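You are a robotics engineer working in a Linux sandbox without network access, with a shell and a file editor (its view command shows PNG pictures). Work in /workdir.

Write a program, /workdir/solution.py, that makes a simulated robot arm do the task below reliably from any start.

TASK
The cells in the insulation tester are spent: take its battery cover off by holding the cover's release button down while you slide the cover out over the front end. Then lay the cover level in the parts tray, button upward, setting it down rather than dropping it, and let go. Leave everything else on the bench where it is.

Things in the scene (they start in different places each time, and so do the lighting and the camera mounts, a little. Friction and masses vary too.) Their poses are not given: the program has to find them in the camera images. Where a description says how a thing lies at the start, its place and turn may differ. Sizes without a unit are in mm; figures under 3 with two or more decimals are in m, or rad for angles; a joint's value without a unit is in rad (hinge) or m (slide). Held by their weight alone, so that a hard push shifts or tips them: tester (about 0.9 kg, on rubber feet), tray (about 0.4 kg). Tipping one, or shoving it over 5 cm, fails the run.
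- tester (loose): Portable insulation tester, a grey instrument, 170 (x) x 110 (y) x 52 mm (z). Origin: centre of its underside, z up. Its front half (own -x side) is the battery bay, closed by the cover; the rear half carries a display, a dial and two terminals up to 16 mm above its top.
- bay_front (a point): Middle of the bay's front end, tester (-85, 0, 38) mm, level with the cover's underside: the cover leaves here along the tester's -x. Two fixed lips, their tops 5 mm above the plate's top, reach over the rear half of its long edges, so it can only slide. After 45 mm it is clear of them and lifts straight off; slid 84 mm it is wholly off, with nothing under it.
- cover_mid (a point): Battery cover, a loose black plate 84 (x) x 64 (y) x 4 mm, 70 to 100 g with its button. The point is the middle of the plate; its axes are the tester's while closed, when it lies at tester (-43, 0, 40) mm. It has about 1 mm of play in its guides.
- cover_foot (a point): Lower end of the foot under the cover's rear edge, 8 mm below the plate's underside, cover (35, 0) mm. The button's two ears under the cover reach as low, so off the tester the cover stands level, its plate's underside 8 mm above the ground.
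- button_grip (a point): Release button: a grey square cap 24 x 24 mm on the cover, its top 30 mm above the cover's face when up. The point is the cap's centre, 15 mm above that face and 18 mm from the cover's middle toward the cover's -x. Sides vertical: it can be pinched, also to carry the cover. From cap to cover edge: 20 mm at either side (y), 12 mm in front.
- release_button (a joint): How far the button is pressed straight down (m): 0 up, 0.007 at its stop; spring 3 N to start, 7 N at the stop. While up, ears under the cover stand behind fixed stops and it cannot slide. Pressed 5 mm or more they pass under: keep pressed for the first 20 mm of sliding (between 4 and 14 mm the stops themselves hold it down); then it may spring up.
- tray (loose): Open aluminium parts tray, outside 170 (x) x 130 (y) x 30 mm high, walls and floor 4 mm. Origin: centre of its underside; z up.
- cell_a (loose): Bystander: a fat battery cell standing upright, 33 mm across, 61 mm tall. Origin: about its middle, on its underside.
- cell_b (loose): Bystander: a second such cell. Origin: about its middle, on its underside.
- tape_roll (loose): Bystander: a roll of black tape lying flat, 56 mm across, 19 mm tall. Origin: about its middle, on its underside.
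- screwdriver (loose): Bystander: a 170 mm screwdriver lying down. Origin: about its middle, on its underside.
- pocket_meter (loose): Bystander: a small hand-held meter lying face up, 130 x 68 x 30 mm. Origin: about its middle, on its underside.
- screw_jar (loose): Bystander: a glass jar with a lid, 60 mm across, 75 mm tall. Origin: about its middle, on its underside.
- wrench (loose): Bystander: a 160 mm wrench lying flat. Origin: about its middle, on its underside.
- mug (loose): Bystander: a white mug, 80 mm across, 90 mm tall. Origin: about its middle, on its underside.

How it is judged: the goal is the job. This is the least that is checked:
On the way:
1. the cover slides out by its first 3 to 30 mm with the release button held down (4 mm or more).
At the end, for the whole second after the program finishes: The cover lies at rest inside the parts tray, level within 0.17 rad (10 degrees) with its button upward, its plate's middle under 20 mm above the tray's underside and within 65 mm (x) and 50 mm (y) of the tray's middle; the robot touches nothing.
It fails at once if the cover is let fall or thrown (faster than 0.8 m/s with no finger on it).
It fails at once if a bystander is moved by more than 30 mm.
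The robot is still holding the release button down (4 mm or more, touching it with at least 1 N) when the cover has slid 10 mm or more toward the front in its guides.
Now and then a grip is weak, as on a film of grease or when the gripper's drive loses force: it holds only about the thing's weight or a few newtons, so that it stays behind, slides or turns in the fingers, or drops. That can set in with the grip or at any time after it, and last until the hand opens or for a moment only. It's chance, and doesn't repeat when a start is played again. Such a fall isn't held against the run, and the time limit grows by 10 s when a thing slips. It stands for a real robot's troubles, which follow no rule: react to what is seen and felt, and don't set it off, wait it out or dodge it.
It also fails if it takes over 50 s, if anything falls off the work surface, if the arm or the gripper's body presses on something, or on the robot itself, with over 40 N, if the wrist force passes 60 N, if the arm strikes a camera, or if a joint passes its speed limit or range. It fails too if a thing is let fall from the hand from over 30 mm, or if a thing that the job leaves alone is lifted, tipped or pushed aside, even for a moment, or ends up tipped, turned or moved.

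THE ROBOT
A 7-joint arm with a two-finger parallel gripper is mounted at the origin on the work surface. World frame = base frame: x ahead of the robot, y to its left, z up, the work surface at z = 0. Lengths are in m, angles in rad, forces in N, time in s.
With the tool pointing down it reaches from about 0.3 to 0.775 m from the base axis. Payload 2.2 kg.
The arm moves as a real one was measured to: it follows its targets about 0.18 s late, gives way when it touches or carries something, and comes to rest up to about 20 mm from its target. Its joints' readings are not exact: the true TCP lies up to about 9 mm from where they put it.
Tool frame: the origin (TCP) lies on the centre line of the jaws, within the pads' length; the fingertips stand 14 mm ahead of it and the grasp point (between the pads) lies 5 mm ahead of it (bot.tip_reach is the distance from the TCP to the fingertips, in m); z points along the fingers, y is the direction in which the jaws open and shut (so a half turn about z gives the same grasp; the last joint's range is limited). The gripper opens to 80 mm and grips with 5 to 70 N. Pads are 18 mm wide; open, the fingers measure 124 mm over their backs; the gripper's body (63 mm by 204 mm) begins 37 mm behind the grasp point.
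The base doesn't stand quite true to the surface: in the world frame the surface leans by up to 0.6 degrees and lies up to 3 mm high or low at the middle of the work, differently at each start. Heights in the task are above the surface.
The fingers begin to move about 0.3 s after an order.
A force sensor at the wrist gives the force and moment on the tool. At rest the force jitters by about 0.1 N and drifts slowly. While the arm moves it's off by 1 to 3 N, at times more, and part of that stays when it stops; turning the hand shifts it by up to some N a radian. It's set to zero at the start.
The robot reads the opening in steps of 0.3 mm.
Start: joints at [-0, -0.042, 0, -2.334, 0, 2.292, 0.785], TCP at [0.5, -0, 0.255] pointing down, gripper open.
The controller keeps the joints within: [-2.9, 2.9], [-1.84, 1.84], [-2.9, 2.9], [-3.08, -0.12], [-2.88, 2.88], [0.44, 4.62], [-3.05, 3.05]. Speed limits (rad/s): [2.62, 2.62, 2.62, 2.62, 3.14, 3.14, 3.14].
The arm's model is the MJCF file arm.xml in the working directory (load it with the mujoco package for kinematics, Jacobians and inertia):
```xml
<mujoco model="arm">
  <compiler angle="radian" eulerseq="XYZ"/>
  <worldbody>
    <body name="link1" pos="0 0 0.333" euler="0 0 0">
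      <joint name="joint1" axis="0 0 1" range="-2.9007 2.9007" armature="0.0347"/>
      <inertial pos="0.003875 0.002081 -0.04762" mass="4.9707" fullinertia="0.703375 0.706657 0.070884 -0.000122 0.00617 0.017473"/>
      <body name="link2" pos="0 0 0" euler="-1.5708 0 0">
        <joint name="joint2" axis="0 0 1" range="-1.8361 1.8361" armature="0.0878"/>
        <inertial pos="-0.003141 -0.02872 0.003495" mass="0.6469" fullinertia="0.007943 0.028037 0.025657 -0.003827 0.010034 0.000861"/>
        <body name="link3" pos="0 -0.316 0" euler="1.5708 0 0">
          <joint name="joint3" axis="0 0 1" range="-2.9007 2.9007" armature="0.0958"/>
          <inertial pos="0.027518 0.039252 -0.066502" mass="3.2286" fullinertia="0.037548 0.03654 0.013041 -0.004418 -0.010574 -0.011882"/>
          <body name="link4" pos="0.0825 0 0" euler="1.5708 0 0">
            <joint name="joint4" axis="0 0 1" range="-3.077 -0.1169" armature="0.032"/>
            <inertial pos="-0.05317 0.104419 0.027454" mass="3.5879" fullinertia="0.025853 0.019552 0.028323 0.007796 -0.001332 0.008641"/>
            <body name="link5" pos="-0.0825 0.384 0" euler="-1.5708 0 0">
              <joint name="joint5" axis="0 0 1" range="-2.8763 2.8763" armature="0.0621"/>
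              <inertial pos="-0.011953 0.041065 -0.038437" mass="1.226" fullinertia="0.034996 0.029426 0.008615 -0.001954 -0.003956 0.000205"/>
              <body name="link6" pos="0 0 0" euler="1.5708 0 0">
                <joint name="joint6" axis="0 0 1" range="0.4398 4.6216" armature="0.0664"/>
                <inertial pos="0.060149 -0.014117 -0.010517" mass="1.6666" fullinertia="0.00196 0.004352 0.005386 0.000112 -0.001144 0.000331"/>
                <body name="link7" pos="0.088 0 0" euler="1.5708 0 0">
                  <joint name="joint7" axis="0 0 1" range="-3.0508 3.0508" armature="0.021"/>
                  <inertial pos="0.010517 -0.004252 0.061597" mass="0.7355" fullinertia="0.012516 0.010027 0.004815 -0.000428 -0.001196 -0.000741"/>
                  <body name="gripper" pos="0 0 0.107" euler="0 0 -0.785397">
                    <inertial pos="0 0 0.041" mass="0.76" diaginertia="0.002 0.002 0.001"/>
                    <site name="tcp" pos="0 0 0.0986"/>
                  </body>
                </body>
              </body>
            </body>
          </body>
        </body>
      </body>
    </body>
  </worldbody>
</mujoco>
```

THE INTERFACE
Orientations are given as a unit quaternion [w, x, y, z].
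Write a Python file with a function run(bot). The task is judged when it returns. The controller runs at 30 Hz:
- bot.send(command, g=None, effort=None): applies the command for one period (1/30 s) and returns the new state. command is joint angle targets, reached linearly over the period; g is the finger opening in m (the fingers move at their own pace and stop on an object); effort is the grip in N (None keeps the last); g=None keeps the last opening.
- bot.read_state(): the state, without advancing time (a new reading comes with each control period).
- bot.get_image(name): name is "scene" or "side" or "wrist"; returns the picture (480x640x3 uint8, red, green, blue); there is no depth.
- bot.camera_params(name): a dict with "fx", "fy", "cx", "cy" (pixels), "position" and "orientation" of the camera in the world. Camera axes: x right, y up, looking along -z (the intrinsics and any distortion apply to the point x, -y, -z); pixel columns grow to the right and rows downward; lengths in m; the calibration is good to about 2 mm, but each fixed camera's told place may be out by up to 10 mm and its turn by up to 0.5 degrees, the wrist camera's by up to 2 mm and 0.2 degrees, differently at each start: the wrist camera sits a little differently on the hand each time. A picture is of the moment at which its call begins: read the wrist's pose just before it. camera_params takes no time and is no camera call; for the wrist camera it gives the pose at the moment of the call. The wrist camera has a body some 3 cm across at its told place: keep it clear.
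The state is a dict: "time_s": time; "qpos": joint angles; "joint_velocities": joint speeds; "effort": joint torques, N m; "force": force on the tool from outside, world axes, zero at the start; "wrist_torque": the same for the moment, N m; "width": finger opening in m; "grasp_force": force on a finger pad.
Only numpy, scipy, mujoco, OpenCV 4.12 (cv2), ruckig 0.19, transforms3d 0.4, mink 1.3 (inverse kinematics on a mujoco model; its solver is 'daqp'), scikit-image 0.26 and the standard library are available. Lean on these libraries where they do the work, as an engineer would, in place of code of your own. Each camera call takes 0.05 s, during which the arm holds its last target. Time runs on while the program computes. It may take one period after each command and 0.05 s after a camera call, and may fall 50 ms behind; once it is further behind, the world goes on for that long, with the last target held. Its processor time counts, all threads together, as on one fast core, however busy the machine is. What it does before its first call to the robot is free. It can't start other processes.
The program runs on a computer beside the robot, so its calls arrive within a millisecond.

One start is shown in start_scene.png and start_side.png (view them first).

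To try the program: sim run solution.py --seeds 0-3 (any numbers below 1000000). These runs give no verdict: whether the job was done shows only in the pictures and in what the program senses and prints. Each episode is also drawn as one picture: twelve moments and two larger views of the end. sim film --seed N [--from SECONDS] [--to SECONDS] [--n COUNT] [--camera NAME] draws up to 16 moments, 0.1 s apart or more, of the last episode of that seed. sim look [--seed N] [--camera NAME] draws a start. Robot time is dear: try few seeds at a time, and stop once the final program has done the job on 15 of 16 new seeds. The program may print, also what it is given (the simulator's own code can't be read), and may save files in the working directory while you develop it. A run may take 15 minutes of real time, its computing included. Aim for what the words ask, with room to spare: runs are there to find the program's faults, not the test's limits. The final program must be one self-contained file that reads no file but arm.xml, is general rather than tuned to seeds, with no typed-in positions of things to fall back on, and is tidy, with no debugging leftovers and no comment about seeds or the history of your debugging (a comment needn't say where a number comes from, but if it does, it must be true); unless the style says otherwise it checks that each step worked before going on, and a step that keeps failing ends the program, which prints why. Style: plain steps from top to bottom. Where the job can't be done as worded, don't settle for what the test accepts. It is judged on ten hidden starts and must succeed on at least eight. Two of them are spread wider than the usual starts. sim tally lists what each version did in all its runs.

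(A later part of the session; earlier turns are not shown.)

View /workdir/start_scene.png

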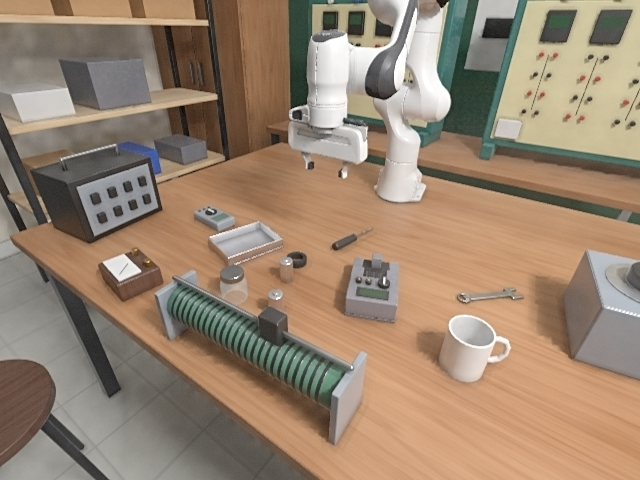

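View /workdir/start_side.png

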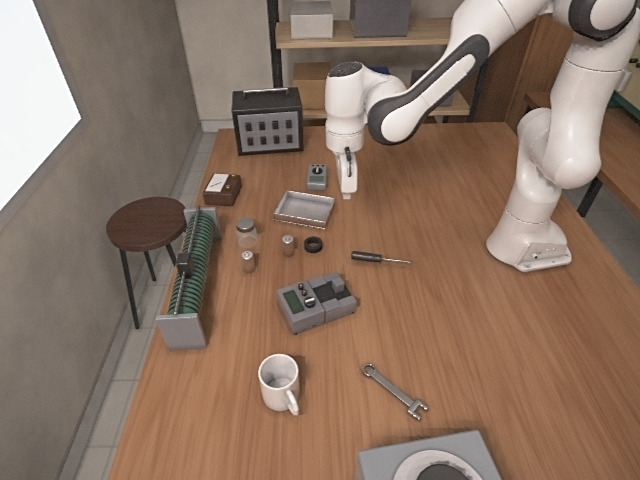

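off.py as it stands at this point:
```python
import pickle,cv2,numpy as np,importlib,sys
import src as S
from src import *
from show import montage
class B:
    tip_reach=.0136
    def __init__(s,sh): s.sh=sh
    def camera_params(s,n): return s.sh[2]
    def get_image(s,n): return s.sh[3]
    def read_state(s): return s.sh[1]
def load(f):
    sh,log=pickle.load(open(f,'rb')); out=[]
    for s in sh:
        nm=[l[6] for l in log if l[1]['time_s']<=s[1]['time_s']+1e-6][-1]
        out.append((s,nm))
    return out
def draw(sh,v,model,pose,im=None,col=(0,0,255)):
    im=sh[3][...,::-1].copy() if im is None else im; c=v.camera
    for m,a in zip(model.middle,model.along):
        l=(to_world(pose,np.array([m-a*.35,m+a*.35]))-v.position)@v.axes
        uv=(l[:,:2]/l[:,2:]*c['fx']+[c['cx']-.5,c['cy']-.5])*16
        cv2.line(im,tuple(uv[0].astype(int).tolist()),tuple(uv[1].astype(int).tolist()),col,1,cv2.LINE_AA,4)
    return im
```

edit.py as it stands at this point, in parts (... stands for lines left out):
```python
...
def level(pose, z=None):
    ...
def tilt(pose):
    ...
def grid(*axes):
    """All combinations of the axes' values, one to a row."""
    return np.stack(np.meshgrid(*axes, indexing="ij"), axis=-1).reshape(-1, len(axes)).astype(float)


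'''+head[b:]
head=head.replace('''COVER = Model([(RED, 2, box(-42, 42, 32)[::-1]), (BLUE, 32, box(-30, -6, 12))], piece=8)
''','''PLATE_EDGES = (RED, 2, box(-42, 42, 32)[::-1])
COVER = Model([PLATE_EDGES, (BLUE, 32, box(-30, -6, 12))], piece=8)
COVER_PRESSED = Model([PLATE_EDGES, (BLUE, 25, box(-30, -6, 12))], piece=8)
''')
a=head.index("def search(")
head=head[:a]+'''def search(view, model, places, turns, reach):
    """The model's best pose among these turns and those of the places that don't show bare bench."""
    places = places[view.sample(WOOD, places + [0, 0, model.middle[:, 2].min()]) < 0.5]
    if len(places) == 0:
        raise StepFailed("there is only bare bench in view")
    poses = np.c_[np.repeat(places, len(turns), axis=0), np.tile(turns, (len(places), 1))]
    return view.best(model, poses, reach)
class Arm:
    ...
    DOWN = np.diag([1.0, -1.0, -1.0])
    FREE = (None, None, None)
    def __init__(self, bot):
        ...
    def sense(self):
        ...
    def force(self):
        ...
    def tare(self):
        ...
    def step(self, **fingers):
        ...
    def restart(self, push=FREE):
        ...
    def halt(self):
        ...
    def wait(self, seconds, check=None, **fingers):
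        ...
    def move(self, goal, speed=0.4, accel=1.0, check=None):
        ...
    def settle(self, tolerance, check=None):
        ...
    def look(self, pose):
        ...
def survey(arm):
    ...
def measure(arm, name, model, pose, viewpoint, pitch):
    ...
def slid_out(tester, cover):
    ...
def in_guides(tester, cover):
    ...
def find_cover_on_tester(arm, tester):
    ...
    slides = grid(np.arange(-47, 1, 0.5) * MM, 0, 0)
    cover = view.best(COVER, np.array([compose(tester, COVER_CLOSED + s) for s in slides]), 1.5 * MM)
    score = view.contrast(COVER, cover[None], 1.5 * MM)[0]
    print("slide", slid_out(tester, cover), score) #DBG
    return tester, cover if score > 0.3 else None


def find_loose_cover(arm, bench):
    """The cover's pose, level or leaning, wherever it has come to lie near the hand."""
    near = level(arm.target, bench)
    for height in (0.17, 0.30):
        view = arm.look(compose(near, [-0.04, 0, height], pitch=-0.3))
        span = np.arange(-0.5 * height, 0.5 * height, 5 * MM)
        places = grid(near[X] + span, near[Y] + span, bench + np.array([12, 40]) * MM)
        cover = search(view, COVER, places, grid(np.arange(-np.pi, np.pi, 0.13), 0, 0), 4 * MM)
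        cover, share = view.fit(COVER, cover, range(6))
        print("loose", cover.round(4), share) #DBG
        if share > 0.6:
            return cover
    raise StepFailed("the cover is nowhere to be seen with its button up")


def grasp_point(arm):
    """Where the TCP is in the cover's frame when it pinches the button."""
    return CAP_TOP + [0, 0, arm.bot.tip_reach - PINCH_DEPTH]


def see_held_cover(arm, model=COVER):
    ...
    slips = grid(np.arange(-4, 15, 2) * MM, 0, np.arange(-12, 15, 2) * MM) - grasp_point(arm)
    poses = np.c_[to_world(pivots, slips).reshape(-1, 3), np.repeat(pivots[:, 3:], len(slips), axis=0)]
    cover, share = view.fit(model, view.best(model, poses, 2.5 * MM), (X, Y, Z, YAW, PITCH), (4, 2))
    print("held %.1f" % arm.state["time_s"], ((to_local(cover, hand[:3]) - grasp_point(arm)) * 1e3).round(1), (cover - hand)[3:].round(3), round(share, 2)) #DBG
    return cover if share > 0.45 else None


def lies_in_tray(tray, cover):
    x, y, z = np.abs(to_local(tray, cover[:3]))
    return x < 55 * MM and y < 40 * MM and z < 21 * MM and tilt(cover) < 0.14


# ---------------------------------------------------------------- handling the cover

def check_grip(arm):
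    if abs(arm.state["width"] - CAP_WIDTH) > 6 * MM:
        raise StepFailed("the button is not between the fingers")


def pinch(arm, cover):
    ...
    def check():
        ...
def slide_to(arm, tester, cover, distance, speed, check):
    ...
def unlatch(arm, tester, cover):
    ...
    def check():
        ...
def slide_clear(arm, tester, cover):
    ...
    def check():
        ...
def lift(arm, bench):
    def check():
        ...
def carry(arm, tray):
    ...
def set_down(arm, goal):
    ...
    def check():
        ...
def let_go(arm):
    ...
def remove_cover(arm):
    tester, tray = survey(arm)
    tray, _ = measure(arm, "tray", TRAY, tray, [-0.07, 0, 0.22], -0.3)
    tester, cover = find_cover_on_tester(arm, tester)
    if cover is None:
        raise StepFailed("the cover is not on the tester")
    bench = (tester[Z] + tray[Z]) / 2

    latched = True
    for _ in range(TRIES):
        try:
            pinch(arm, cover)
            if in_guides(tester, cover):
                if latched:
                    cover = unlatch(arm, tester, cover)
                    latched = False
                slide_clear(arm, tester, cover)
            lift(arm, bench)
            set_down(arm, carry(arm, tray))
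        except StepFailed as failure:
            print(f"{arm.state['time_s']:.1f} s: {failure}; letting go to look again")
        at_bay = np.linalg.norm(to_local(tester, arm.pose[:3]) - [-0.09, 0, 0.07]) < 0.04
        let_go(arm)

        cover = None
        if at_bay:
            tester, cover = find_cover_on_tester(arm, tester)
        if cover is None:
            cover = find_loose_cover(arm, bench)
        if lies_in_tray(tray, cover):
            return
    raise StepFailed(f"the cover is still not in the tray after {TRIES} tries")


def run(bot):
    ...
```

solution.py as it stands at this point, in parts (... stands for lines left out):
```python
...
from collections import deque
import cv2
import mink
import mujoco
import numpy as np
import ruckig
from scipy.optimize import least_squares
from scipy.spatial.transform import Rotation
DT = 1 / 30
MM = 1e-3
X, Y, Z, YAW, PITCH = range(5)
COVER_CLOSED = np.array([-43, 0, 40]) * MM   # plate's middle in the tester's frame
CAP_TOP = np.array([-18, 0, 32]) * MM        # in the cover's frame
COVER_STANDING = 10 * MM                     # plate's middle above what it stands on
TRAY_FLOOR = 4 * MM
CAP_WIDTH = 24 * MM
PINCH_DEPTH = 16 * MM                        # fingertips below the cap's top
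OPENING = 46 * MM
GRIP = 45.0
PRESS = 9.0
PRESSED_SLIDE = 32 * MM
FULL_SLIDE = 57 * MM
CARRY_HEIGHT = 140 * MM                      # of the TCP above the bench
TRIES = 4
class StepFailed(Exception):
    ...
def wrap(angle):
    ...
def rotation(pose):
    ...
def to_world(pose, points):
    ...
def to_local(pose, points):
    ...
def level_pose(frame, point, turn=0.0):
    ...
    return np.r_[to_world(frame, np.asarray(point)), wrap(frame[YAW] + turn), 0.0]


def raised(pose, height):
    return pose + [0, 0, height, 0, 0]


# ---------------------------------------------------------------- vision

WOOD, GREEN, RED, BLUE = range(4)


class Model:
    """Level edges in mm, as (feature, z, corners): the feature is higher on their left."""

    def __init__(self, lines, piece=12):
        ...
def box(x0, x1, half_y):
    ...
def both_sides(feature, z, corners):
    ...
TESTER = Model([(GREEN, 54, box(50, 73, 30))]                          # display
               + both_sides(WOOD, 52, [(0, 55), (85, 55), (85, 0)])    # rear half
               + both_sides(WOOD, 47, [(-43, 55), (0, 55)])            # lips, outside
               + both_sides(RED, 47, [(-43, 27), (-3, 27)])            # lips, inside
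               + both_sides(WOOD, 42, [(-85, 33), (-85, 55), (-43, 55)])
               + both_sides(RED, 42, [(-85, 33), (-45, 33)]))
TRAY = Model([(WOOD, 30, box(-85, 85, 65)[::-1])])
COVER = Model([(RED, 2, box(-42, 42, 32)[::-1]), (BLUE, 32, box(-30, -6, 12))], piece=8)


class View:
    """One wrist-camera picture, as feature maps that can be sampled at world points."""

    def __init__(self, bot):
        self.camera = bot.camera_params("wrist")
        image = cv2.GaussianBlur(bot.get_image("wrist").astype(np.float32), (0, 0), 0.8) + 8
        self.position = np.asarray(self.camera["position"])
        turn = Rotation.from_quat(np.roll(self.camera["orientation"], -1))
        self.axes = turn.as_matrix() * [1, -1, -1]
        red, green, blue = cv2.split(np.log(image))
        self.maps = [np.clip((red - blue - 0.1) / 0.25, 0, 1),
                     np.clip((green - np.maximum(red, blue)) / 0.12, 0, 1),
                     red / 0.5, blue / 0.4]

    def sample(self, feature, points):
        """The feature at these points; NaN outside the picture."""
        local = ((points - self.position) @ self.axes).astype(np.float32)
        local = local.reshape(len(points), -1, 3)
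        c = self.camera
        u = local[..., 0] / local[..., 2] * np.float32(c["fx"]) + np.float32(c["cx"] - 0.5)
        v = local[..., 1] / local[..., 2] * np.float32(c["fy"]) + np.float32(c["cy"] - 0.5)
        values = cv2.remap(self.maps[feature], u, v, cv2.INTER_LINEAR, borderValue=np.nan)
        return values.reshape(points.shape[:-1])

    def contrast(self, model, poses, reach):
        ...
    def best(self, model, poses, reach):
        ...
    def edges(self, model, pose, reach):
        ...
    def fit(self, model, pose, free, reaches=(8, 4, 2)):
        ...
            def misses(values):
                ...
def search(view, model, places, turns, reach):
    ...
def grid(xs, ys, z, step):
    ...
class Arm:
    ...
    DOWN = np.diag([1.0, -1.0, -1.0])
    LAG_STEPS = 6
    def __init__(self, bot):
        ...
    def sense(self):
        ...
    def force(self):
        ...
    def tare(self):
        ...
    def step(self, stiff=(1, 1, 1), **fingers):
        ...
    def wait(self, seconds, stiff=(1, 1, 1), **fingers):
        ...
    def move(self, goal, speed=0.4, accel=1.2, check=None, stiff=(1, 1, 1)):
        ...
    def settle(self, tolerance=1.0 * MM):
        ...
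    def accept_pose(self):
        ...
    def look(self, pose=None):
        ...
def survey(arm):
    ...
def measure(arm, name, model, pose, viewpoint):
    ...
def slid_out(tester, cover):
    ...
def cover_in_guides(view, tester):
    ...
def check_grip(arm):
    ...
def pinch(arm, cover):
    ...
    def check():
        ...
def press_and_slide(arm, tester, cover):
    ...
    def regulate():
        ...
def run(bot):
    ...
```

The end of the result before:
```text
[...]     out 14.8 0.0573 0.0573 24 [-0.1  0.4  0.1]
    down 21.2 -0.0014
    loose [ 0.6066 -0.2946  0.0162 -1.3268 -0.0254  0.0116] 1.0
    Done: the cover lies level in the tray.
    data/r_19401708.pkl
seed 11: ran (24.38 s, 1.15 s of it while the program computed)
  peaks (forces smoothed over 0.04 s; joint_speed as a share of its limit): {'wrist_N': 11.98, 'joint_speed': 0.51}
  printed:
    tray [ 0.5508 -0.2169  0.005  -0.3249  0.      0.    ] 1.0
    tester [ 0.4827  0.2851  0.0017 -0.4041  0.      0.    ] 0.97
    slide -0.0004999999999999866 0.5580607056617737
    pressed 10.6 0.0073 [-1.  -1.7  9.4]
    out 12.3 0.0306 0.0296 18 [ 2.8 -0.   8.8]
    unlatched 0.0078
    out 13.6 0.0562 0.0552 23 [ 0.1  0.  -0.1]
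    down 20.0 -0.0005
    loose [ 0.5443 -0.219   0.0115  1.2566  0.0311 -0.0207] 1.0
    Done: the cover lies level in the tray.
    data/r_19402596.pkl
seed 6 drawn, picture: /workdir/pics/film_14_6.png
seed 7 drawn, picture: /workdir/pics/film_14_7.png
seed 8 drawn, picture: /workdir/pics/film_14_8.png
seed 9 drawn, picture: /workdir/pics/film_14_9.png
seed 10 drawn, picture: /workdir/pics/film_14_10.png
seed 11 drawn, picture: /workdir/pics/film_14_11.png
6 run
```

```bash
cd /workdir; python - <<'E'
from off import *
ims=[]
for f,p in (('19396651',[ 0.7024,0.071,0.037,-1.2631,-0.0493,-0.0397]),('19383501',[ 0.6365,-0.3103,0.0152,1.4355,0.0388,-0.023 ])):
    L=load(f'data/r_{f}.pkl'); s=L[5][0]; v=View(B(s))
    for im in (s[3][...,::-1],draw(s,v,COVER,np.array(p))): ims.append(cv2.resize(im[110:330,200:420],None,fx=3.5,fy=3.5,interpolation=cv2.INTER_CUBIC))
cv2.imwrite('m.png',montage(ims,2))
E
```

View /workdir/m.png

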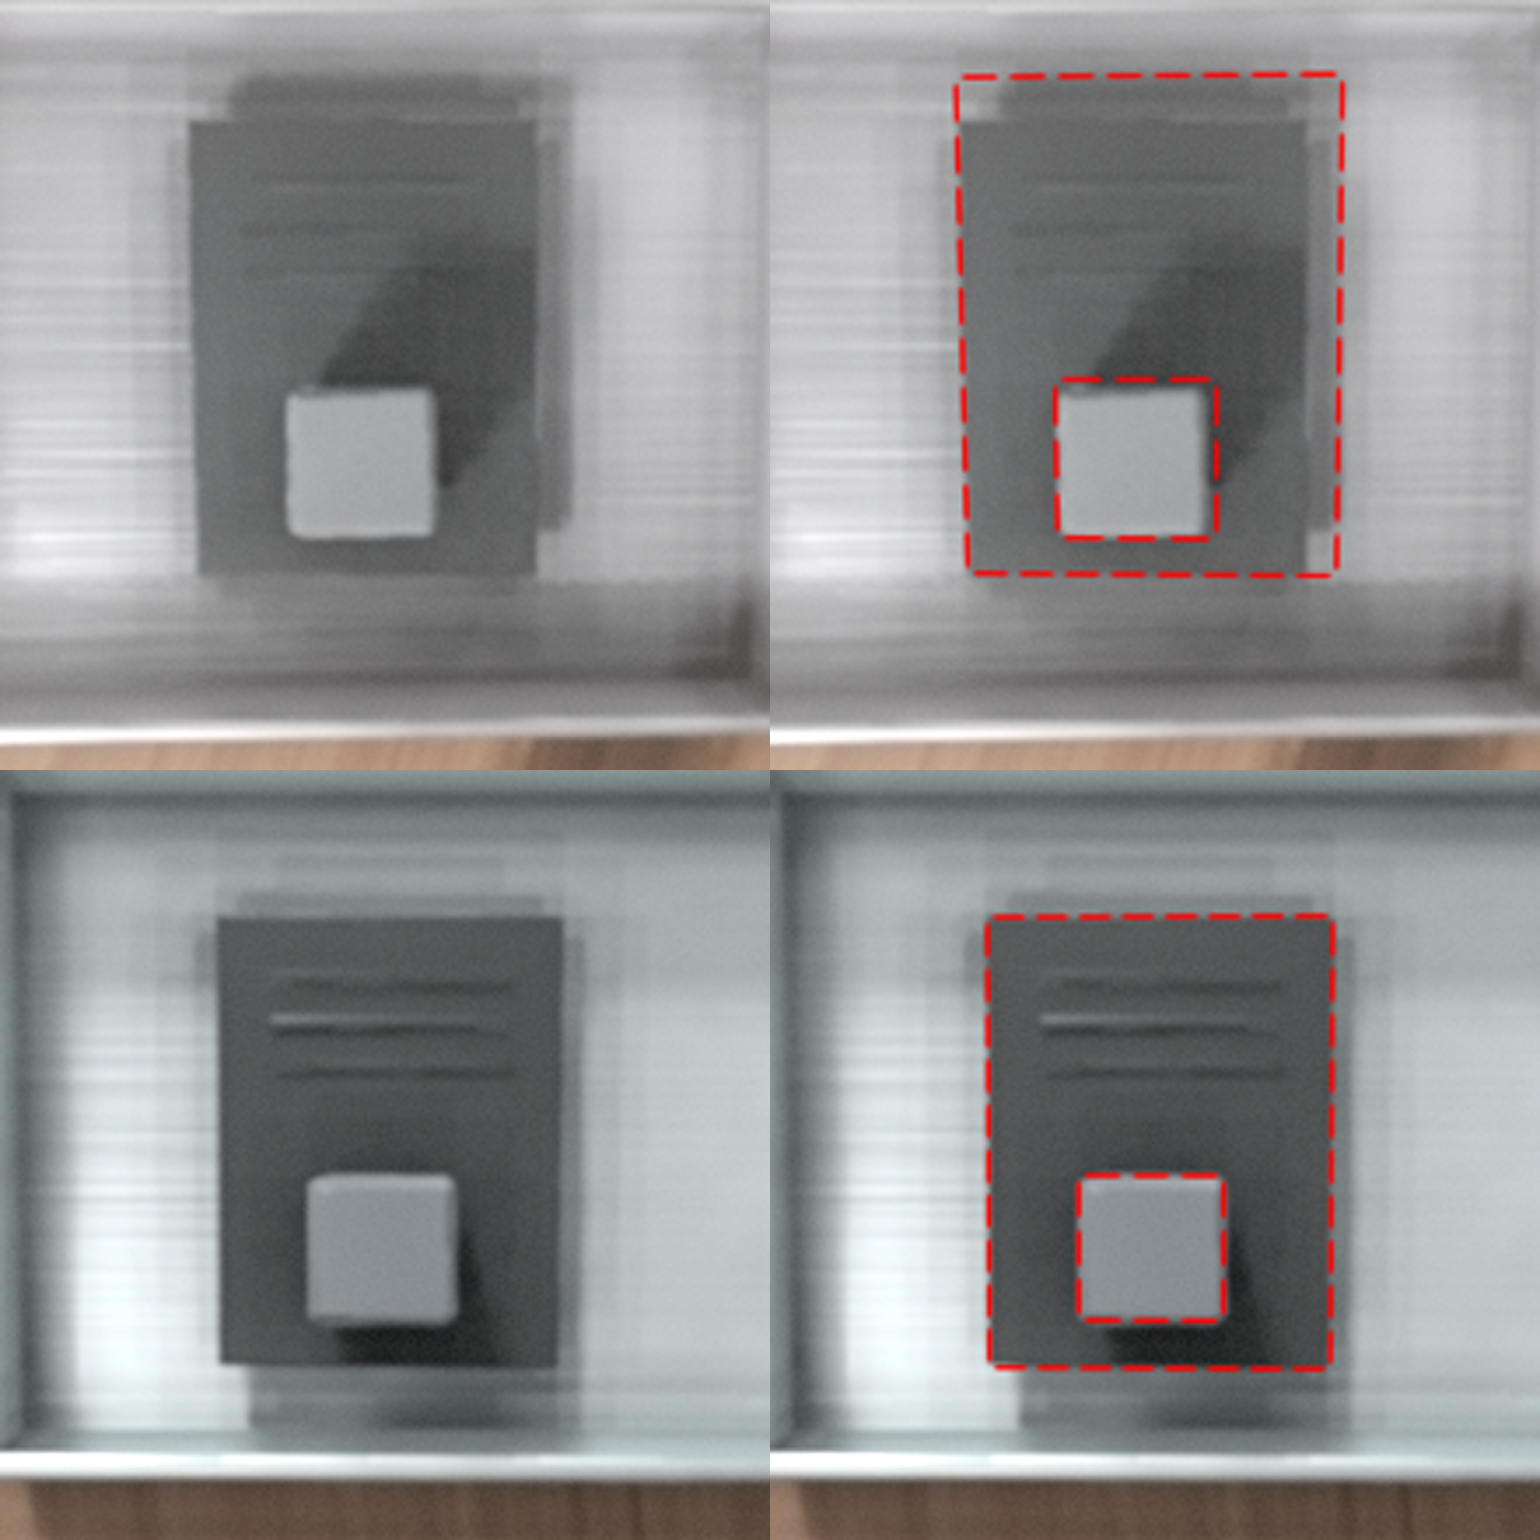

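```bash
cd /workdir; python - <<'E'
exec(open('ed.py').read())
rep("WOOD, GREEN, RED, BLUE = range(4)","WOOD, GREEN, LIGHT, BLUE = range(4)   # the features: wood-coloured, green, not black, light grey")
s=s.replace("(RED,","(LIGHT,").replace("BLUE","GREY")
rep("box(-42, 42, 32)[::-1]","box(-41.5, 41.5, 31.5)[::-1]")
rep("box(-30, -6, 12))], piece=8)","box(-30, -6, 12))], piece=6)")
cut("        self.maps = [","\n    def sample",'''        wood = np.clip((np.log(red / blue) - 0.1) / 0.25, 0, 1)
        self.maps = [wood,
                     np.clip(np.log(green / np.maximum(red, blue)) / 0.12, 0, 1),
                     np.maximum(red / (0.35 * exposure), 7 * wood - 3.5),
                     blue / (0.3 * exposure)]
''')
cut("def find_loose_cover","def grasp_point",'''def look_down(arm, place, height):
    return arm.look(compose(place, [-0.04, 0, height], pitch=-0.3))


def lies_in_tray(view, tray):
    """Whether the picture shows the cover standing on the tray's floor, button up."""
    places = to_world(tray, grid(np.arange(-51, 52, 3), np.arange(-30, 31, 3), 0) * MM
                      + [0, 0, TRAY_FLOOR + COVER_STANDING])
    poses = combine(places, grid(np.arange(-np.pi, np.pi, 0.08), 0, 0))
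    cover, share = view.fit(COVER, view.best(COVER, poses, 2 * MM), (X, Y, YAW), (3, 2))
    corners = to_local(tray, to_world(cover, grid([-42, 42], [-32, 32], 0) * MM))
    print("in tray", (to_local(tray, cover[:3]) * 1e3).round(1), round(share, 2), view.contrast(COVER, cover[None], 2 * MM).round(2)) #DBG
    return share > 0.6 and (np.abs(corners[:, :2]) < np.array([85, 65]) * MM).all()


def find_loose_cover(arm, view, near):
    """The cover's pose, level or leaning, wherever it has come to lie near a place on the bench."""
    for height in (0.17, 0.30):
        span = np.arange(-0.5 * height, 0.5 * height, 5 * MM)
        places = grid(near[X] + span, near[Y] + span, near[Z] + np.array([12, 40]) * MM)
        cover = search(view, COVER, places, grid(np.arange(-np.pi, np.pi, 0.13), 0, 0), 4 * MM)
        cover, share = view.fit(COVER, cover, range(6))
        print("loose", cover.round(4), share) #DBG
        if share > 0.6:
            return cover
        view = look_down(arm, near, 0.30)
    raise StepFailed("the cover is nowhere to be seen with its button up")


''')
cut("def lies_in_tray(tray, cover)","# ---------------------------------------------------------------- handling","")
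rep('''    poses = np.c_[np.repeat(places, len(turns), axis=0), np.tile(turns, (len(places), 1))]
    return view.best(model, poses, reach)''','''    return view.best(model, combine(places, turns), reach)''')
rep('''# ---------------------------------------------------------------- vision''','''def combine(places, turns):
    """A pose for each turn at each place."""
    return np.c_[np.repeat(places, len(turns), axis=0), np.tile(turns, (len(places), 1))]


# ---------------------------------------------------------------- vision''')
rep('''            cover = find_loose_cover(arm, bench)
        if lies_in_tray(tray, cover):
            return
''','''            near = level(arm.target, bench)
            view = look_down(arm, near, 0.17)
            if lies_in_tray(view, tray):
                return
            cover = find_loose_cover(arm, view, near)
''')
save()
E
cat > injA.py <<'E'

def _inject(s,a,names,g,effort):
    t=a.state['time_s']; m=s.mem
    if WHERE in names and 't0' not in m: m['t0']=t+DELAY
    if 't0' in m and m['t0']<=t and 'o' not in m: m['o']=1; return 0.028,effort
    if 'o' in m and t>m['t0']+.45 and 'c' not in m: m['c']=1; return (0.0 if 'let_go' not in names else g),effort
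    return g,effort
E
mk(){ (cat src.py wrap.py injA.py; echo "WHERE='$1'; DELAY=$2") > $3; }
mk lift 0.05 devA.py; mk carry 0.7 devB.py; sim run devA.py --seeds 12-13; sim run devB.py --seeds 14-15
```

```text
seed 12: stopped at 50.00 s: out of time (50.0 s, 6.41 s of it while the program computed)
  peaks (forces smoothed over 0.04 s; joint_speed as a share of its limit): {'wrist_N': 11.57, 'joint_speed': 0.48}
  printed:
    tray [ 0.6016  0.3114  0.0093 -0.3309  0.      0.    ] 1.0
    tester [ 0.548  -0.1193  0.0092 -0.2836  0.      0.    ] 0.94
    slide -0.0004999999999999588 0.48767998814582825
    pressed 10.6 0.0073 [-2.5  0.7  9.4]
    out 12.6 0.0305 0.0305 20 [2.8 0.2 8.9]
    unlatched 0.008
    out 14.0 0.0582 0.0592 25 [ 0.   0.1 -0.1]
    15.0 s: the button is not between the fingers; letting go to look again
    in tray [-51. -30.  14.] 0.0 [0.]
    loose [ 0.4353 -0.0909  0.0568 -0.2515  0.0243  0.0915] 0.515625
    loose [ 0.437  -0.0903  0.0726 -0.2276 -0.0408  0.077 ] 0.625
    24.3 s: the button is not between the fingers; letting go to look again
    in tray [-51. -30.  14.] 0.0 [0.]
    loose [ 0.4331 -0.092   0.0609 -0.2276 -0.0791  0.0823] 0.5625
    loose [ 0.4395 -0.0927  0.0631 -0.2056  0.0606  0.0397] 0.625
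    33.6 s: the button is not between the fingers; letting go to look again
    in tray [-51. -30.  14.] 0.0 [0.]
    loose [ 0.4349 -0.0923  0.0613 -0.2192 -0.0222  0.07  ] 0.5625
    loose [ 0.4366 -0.0914  0.0714 -0.2223 -0.0797  0.0724] 0.640625
    43.1 s: the button is not between the fingers; letting go to look again
    in tray [-51. -30.  14.] 0.0 [0.]
    loose [ 0.4329 -0.092   0.0611 -0.2348 -0.0993  0.088 ] 0.546875
    loose [ 0.4389 -0.0928  0.0626 -0.204   0.0537  0.0361] 0.65625
    data/r_19525927.pkl
seed 13: ran (7.45 s, 0.88 s of it while the program computed)
  peaks (forces smoothed over 0.04 s; joint_speed as a share of its limit): {'wrist_N': 1.97, 'joint_speed': 0.41}
  printed:
    tray [0.6867 0.1828 0.0103 1.1395 0.     0.    ] 0.44
    tray [0.6835 0.1797 0.0207 1.1392 0.     0.    ] 0.44
    tray [0.6809 0.1774 0.0299 1.1408 0.     0.    ] 0.42
    Stopped: the tray could not be recognised.
    data/r_19478108.pkl
seed 12 drawn, picture: /workdir/pics/film_16_12.png
seed 13 drawn, picture: /workdir/pics/film_16_13.png
2 run
seed 14: stopped at 50.00 s: out of time (50.0 s, 4.82 s of it while the program computed)
  peaks (forces smoothed over 0.04 s; joint_speed as a share of its limit): {'wrist_N': 11.74, 'joint_speed': 0.47}
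  printed:
    tray [0.5679 0.2843 0.0106 0.1517 0.     0.    ] 1.0
    tester [ 0.5266 -0.2708  0.0091  0.2566  0.      0.    ] 0.97
    slide -0.0005000000000000004 0.3327593505382538
    pressed 10.7 0.0071 [-1.2  1.5  8.6]
    out 12.3 0.0305 0.0285 17 [ 2.6 -0.1  8.6]
    unlatched 0.0077
    out 13.7 0.0569 0.0559 23 [ 0.6 -1.2  0.1]
    16.4 s: the button is not between the fingers; letting go to look again
    in tray [-51. -30.  14.] 0.0 [0.]
    loose [ 0.4095  0.0947  0.0281 -2.9637 -0.0157 -0.0308] 0.390625
    loose [ 0.4399 -0.0914  0.0239  0.1709  0.0725 -0.0767] 0.875
    down 30.9 0.0049
    in tray [-5.  -6.3 14. ] 0.52 [0.71]
    loose [0.5629 0.2762 0.0343 1.7221 0.0999 0.0319] 0.78125
    38.0 s: the button is not between the fingers; letting go to look again
    in tray [-4.7 -6.1 14. ] 0.53 [0.7]
    loose [0.5635 0.2767 0.0337 1.7218 0.0989 0.0414] 0.78125
    45.3 s: the button is not between the fingers; letting go to look again
    in tray [-4.7 -6.  14. ] 0.52 [0.7]
    loose [0.5635 0.2768 0.0339 1.7259 0.1004 0.0431] 0.78125
    data/r_19578549.pkl
seed 15: ran (23.93 s, 2.4 s of it while the program computed)
  peaks (forces smoothed over 0.04 s; joint_speed as a share of its limit): {'wrist_N': 12.16, 'joint_speed': 0.41}
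  printed:
    tray [ 0.6115 -0.1438  0.0083 -0.1498  0.      0.    ] 1.0
    tester [ 0.6585  0.1876  0.008  -0.3945  0.      0.    ] 0.96
    slide -0.000500000000000049 0.3475414514541626
    pressed 11.0 0.0074 [-0.7 -0.5  8.6]
    out 12.7 0.0306 0.0286 17 [ 2.3 -0.   8.8]
    unlatched 0.0077
    out 14.0 0.0566 0.0556 23 [-0.1  0.6  0.2]
    16.8 s: the button is not between the fingers; letting go to look again
    in tray [ 38.  -27.2  14. ] 0.42 [0.35]
    loose [ 0.5778 -0.1301  0.1412 -1.7129  0.0307  0.0462] 0.359375
    loose [ 0.5851  0.0568  0.0419  1.7878  0.0223 -0.0142] 0.53125
    Stopped: the cover is nowhere to be seen with its button up.
    data/r_19555647.pkl
seed 14 drawn, picture: /workdir/pics/film_18_14.png
seed 15 drawn, picture: /workdir/pics/film_18_15.png
2 run
```

```bash
cd /workdir; python - <<'E'
from off import *
ims=[]
for f,ks in (('19478108',(0,1)),('19525927',(5,6)),('19578549',(2,5,6,7)),('19555647',(2,5,6))):
    L=load(f'data/r_{f}.pkl'); ims+=[L[k][0][3][...,::-1] for k in ks]
cv2.imwrite('m.png',montage(ims))
E
```

View /workdir/m.png

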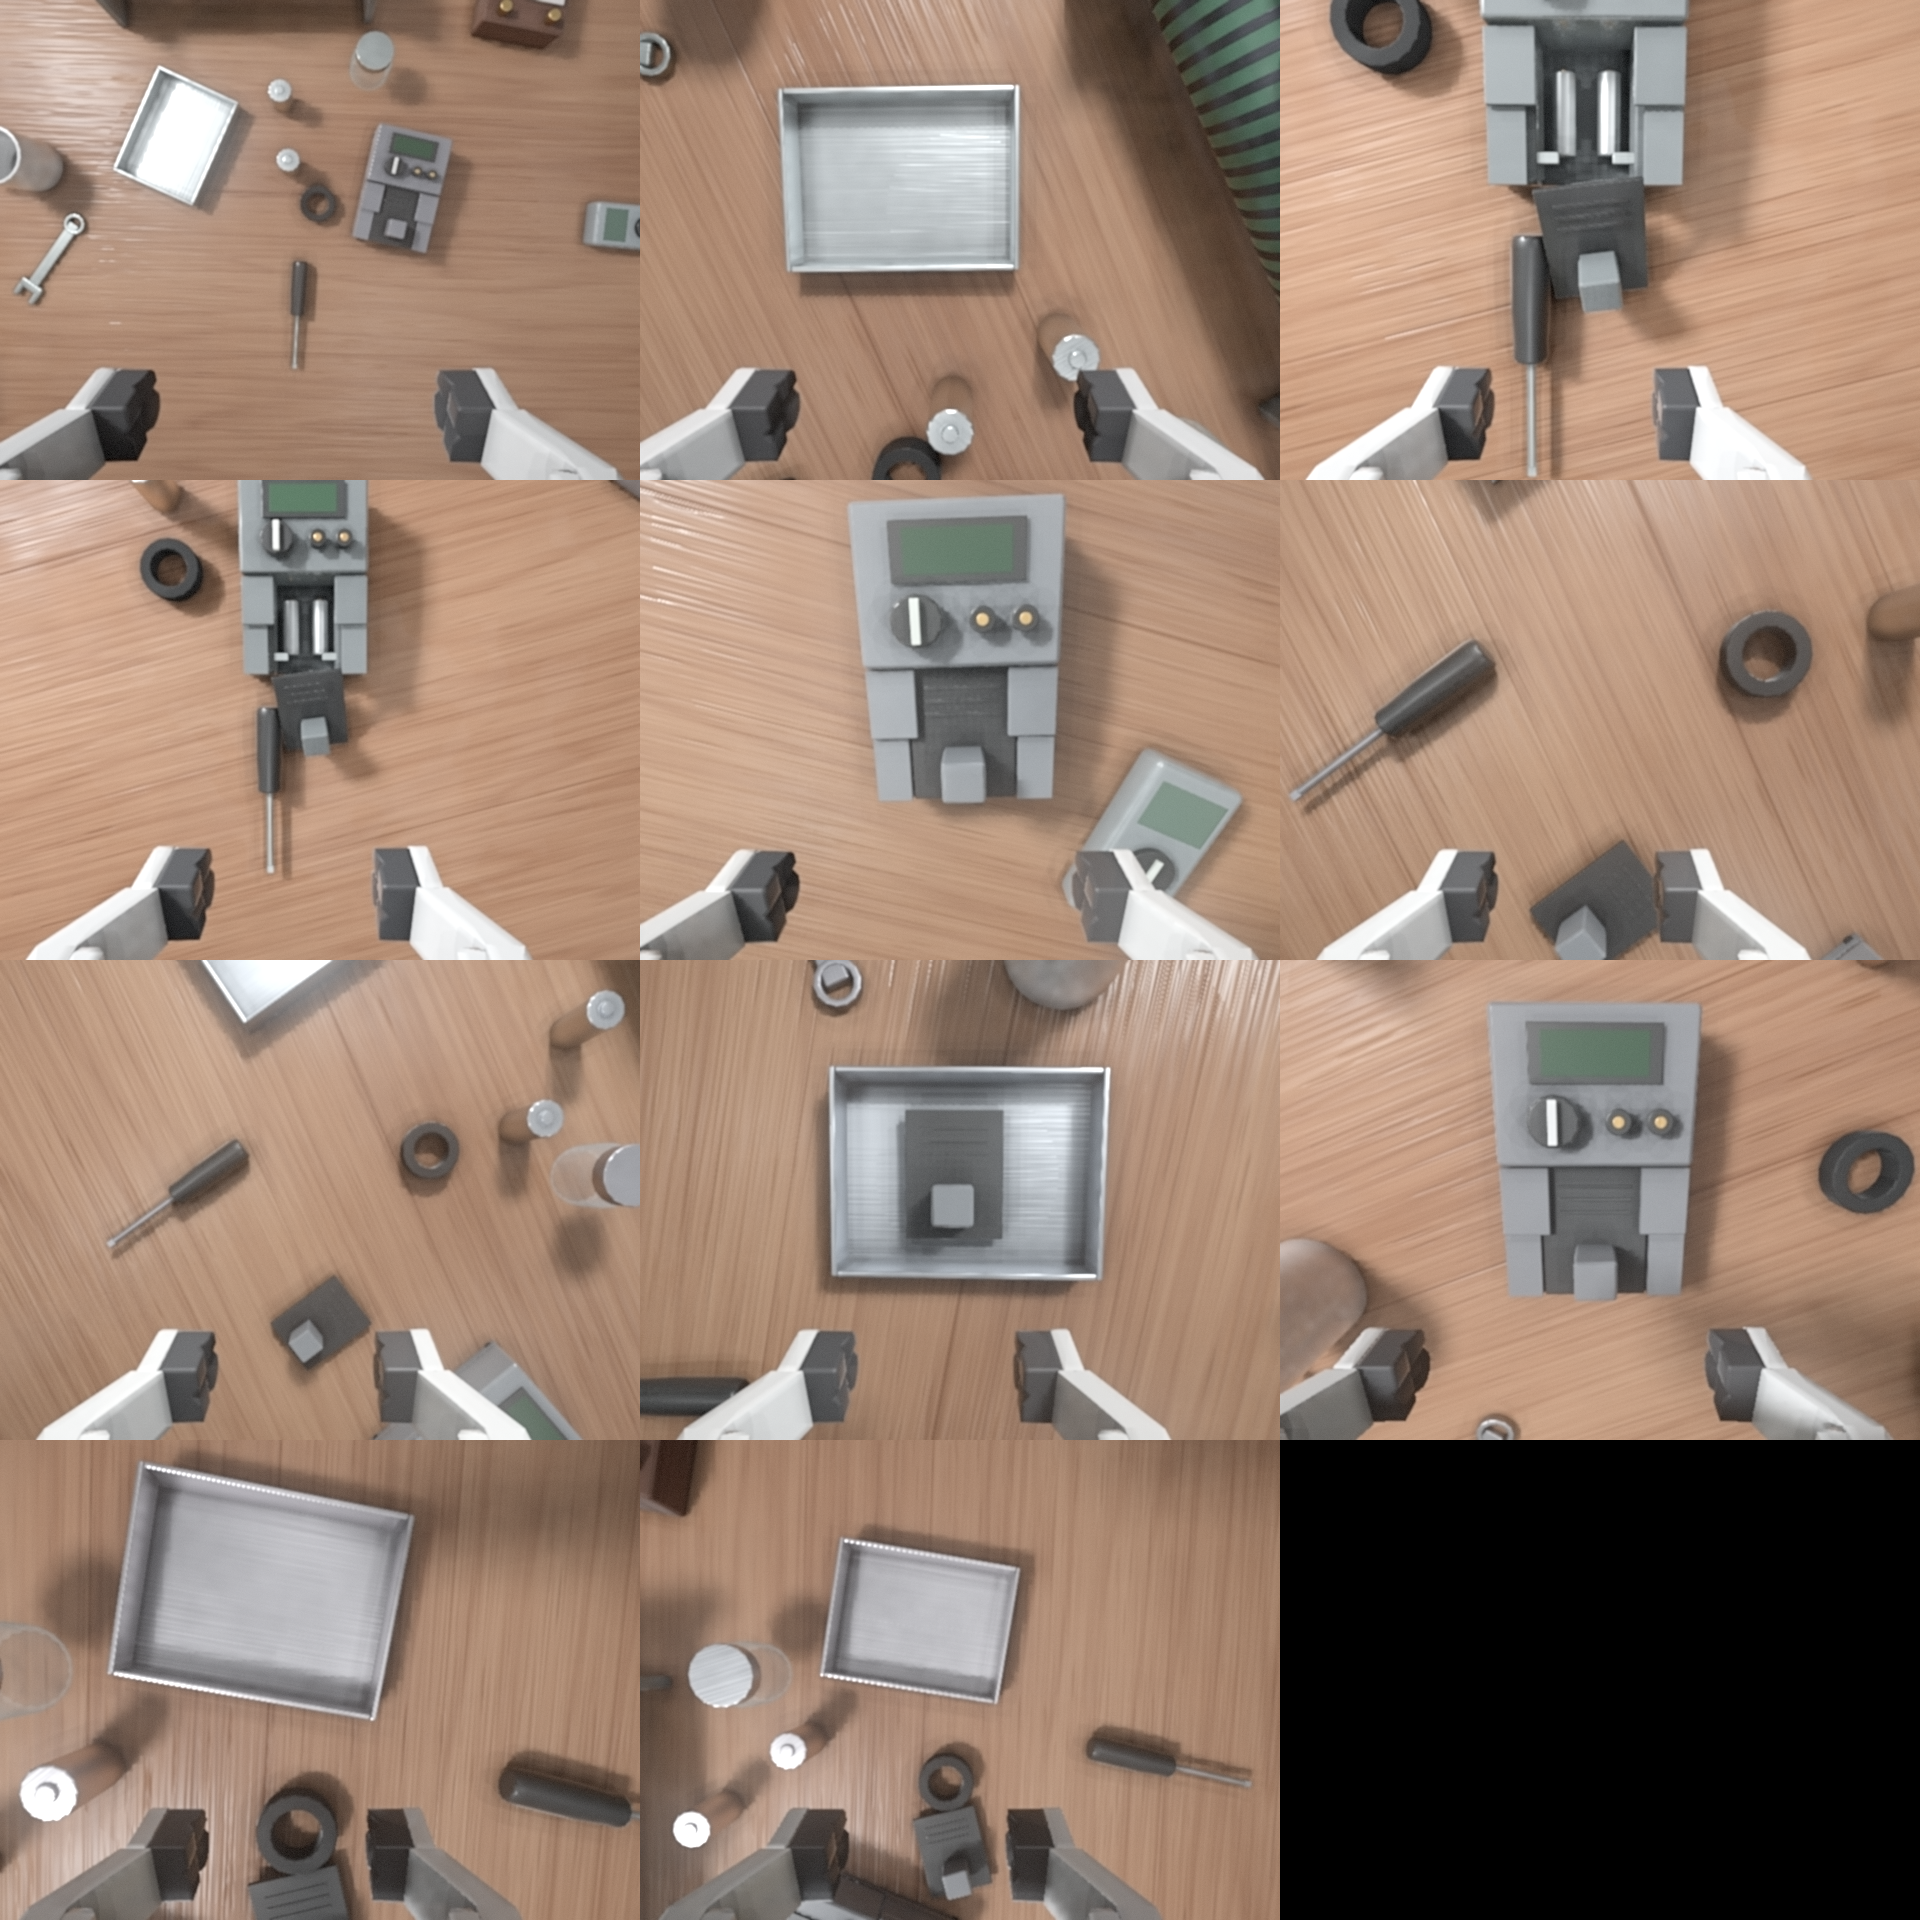

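```bash
cd /workdir; python - <<'E'
from off import *
L=load('data/r_19478108.pkl'); s=L[0][0]; v=View(B(s))
p=np.array([.6867,.1828,0,1.1395,0,0]); 
places = grid(np.arange(0.3, 0.8, 8 * MM), np.arange(-0.45, 0.45, 8 * MM), 0)
c=search(v,TRAY,places,grid(np.arange(-1.56, 1.6, 0.12), 0, 0), 9 * MM); print(c,v.contrast(TRAY,c[None],.009))
c2=search(v,TRAY,places,grid(np.arange(-.8, 0, 0.12), 0, 0), 9 * MM); print(c2,v.contrast(TRAY,c2[None],.009))
im=draw(s,v,TRAY,c); draw(s,v,TRAY,c2,im,(0,255,0))
cv2.imwrite('m.png',np.hstack([im,cv2.cvtColor((v.maps[0]*255).astype('u1'),cv2.COLOR_GRAY2BGR)]))
import glob
for f in sorted(glob.glob('data/r_*.pkl')):
    im=load(f)[0][0][3].astype(float)+8; w=np.log(im[...,0]/im[...,2]); print(f,np.percentile(w[:360],[5,15,50,90]).round(2))
E
```

View /workdir/m.png

```text
[ 0.604 -0.138  0.    -0.24   0.     0.   ] [0.84041054]
[ 0.604 -0.138  0.    -0.2    0.     0.   ] [0.83863342]
data/r_18897434.pkl [-0.02  0.22  0.41  0.46]
data/r_18898991.pkl [-0.04  0.27  0.39  0.42]
data/r_19203771.pkl [-0.03  0.2   0.36  0.41]
data/r_19204003.pkl [-0.05  0.27  0.4   0.46]
data/r_19207978.pkl [-0.04  0.2   0.35  0.4 ]
data/r_19210026.pkl [-0.03  0.17  0.38  0.42]
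data/r_19381781.pkl [-0.03  0.26  0.42  0.46]
data/r_19381839.pkl [-0.05  0.15  0.35  0.4 ]
data/r_19383501.pkl [-0.05  0.19  0.36  0.4 ]
data/r_19396651.pkl [-0.01  0.17  0.36  0.41]
data/r_19401708.pkl [-0.03  0.25  0.41  0.45]
data/r_19402596.pkl [-0.04  0.25  0.4   0.46]
data/r_19478108.pkl [-0.02  0.16  0.37  0.41]
data/r_19525927.pkl [-0.04  0.25  0.41  0.45]
data/r_19555647.pkl [-0.02  0.24  0.37  0.41]
data/r_19578549.pkl [-0.03  0.13  0.35  0.4 ]
```

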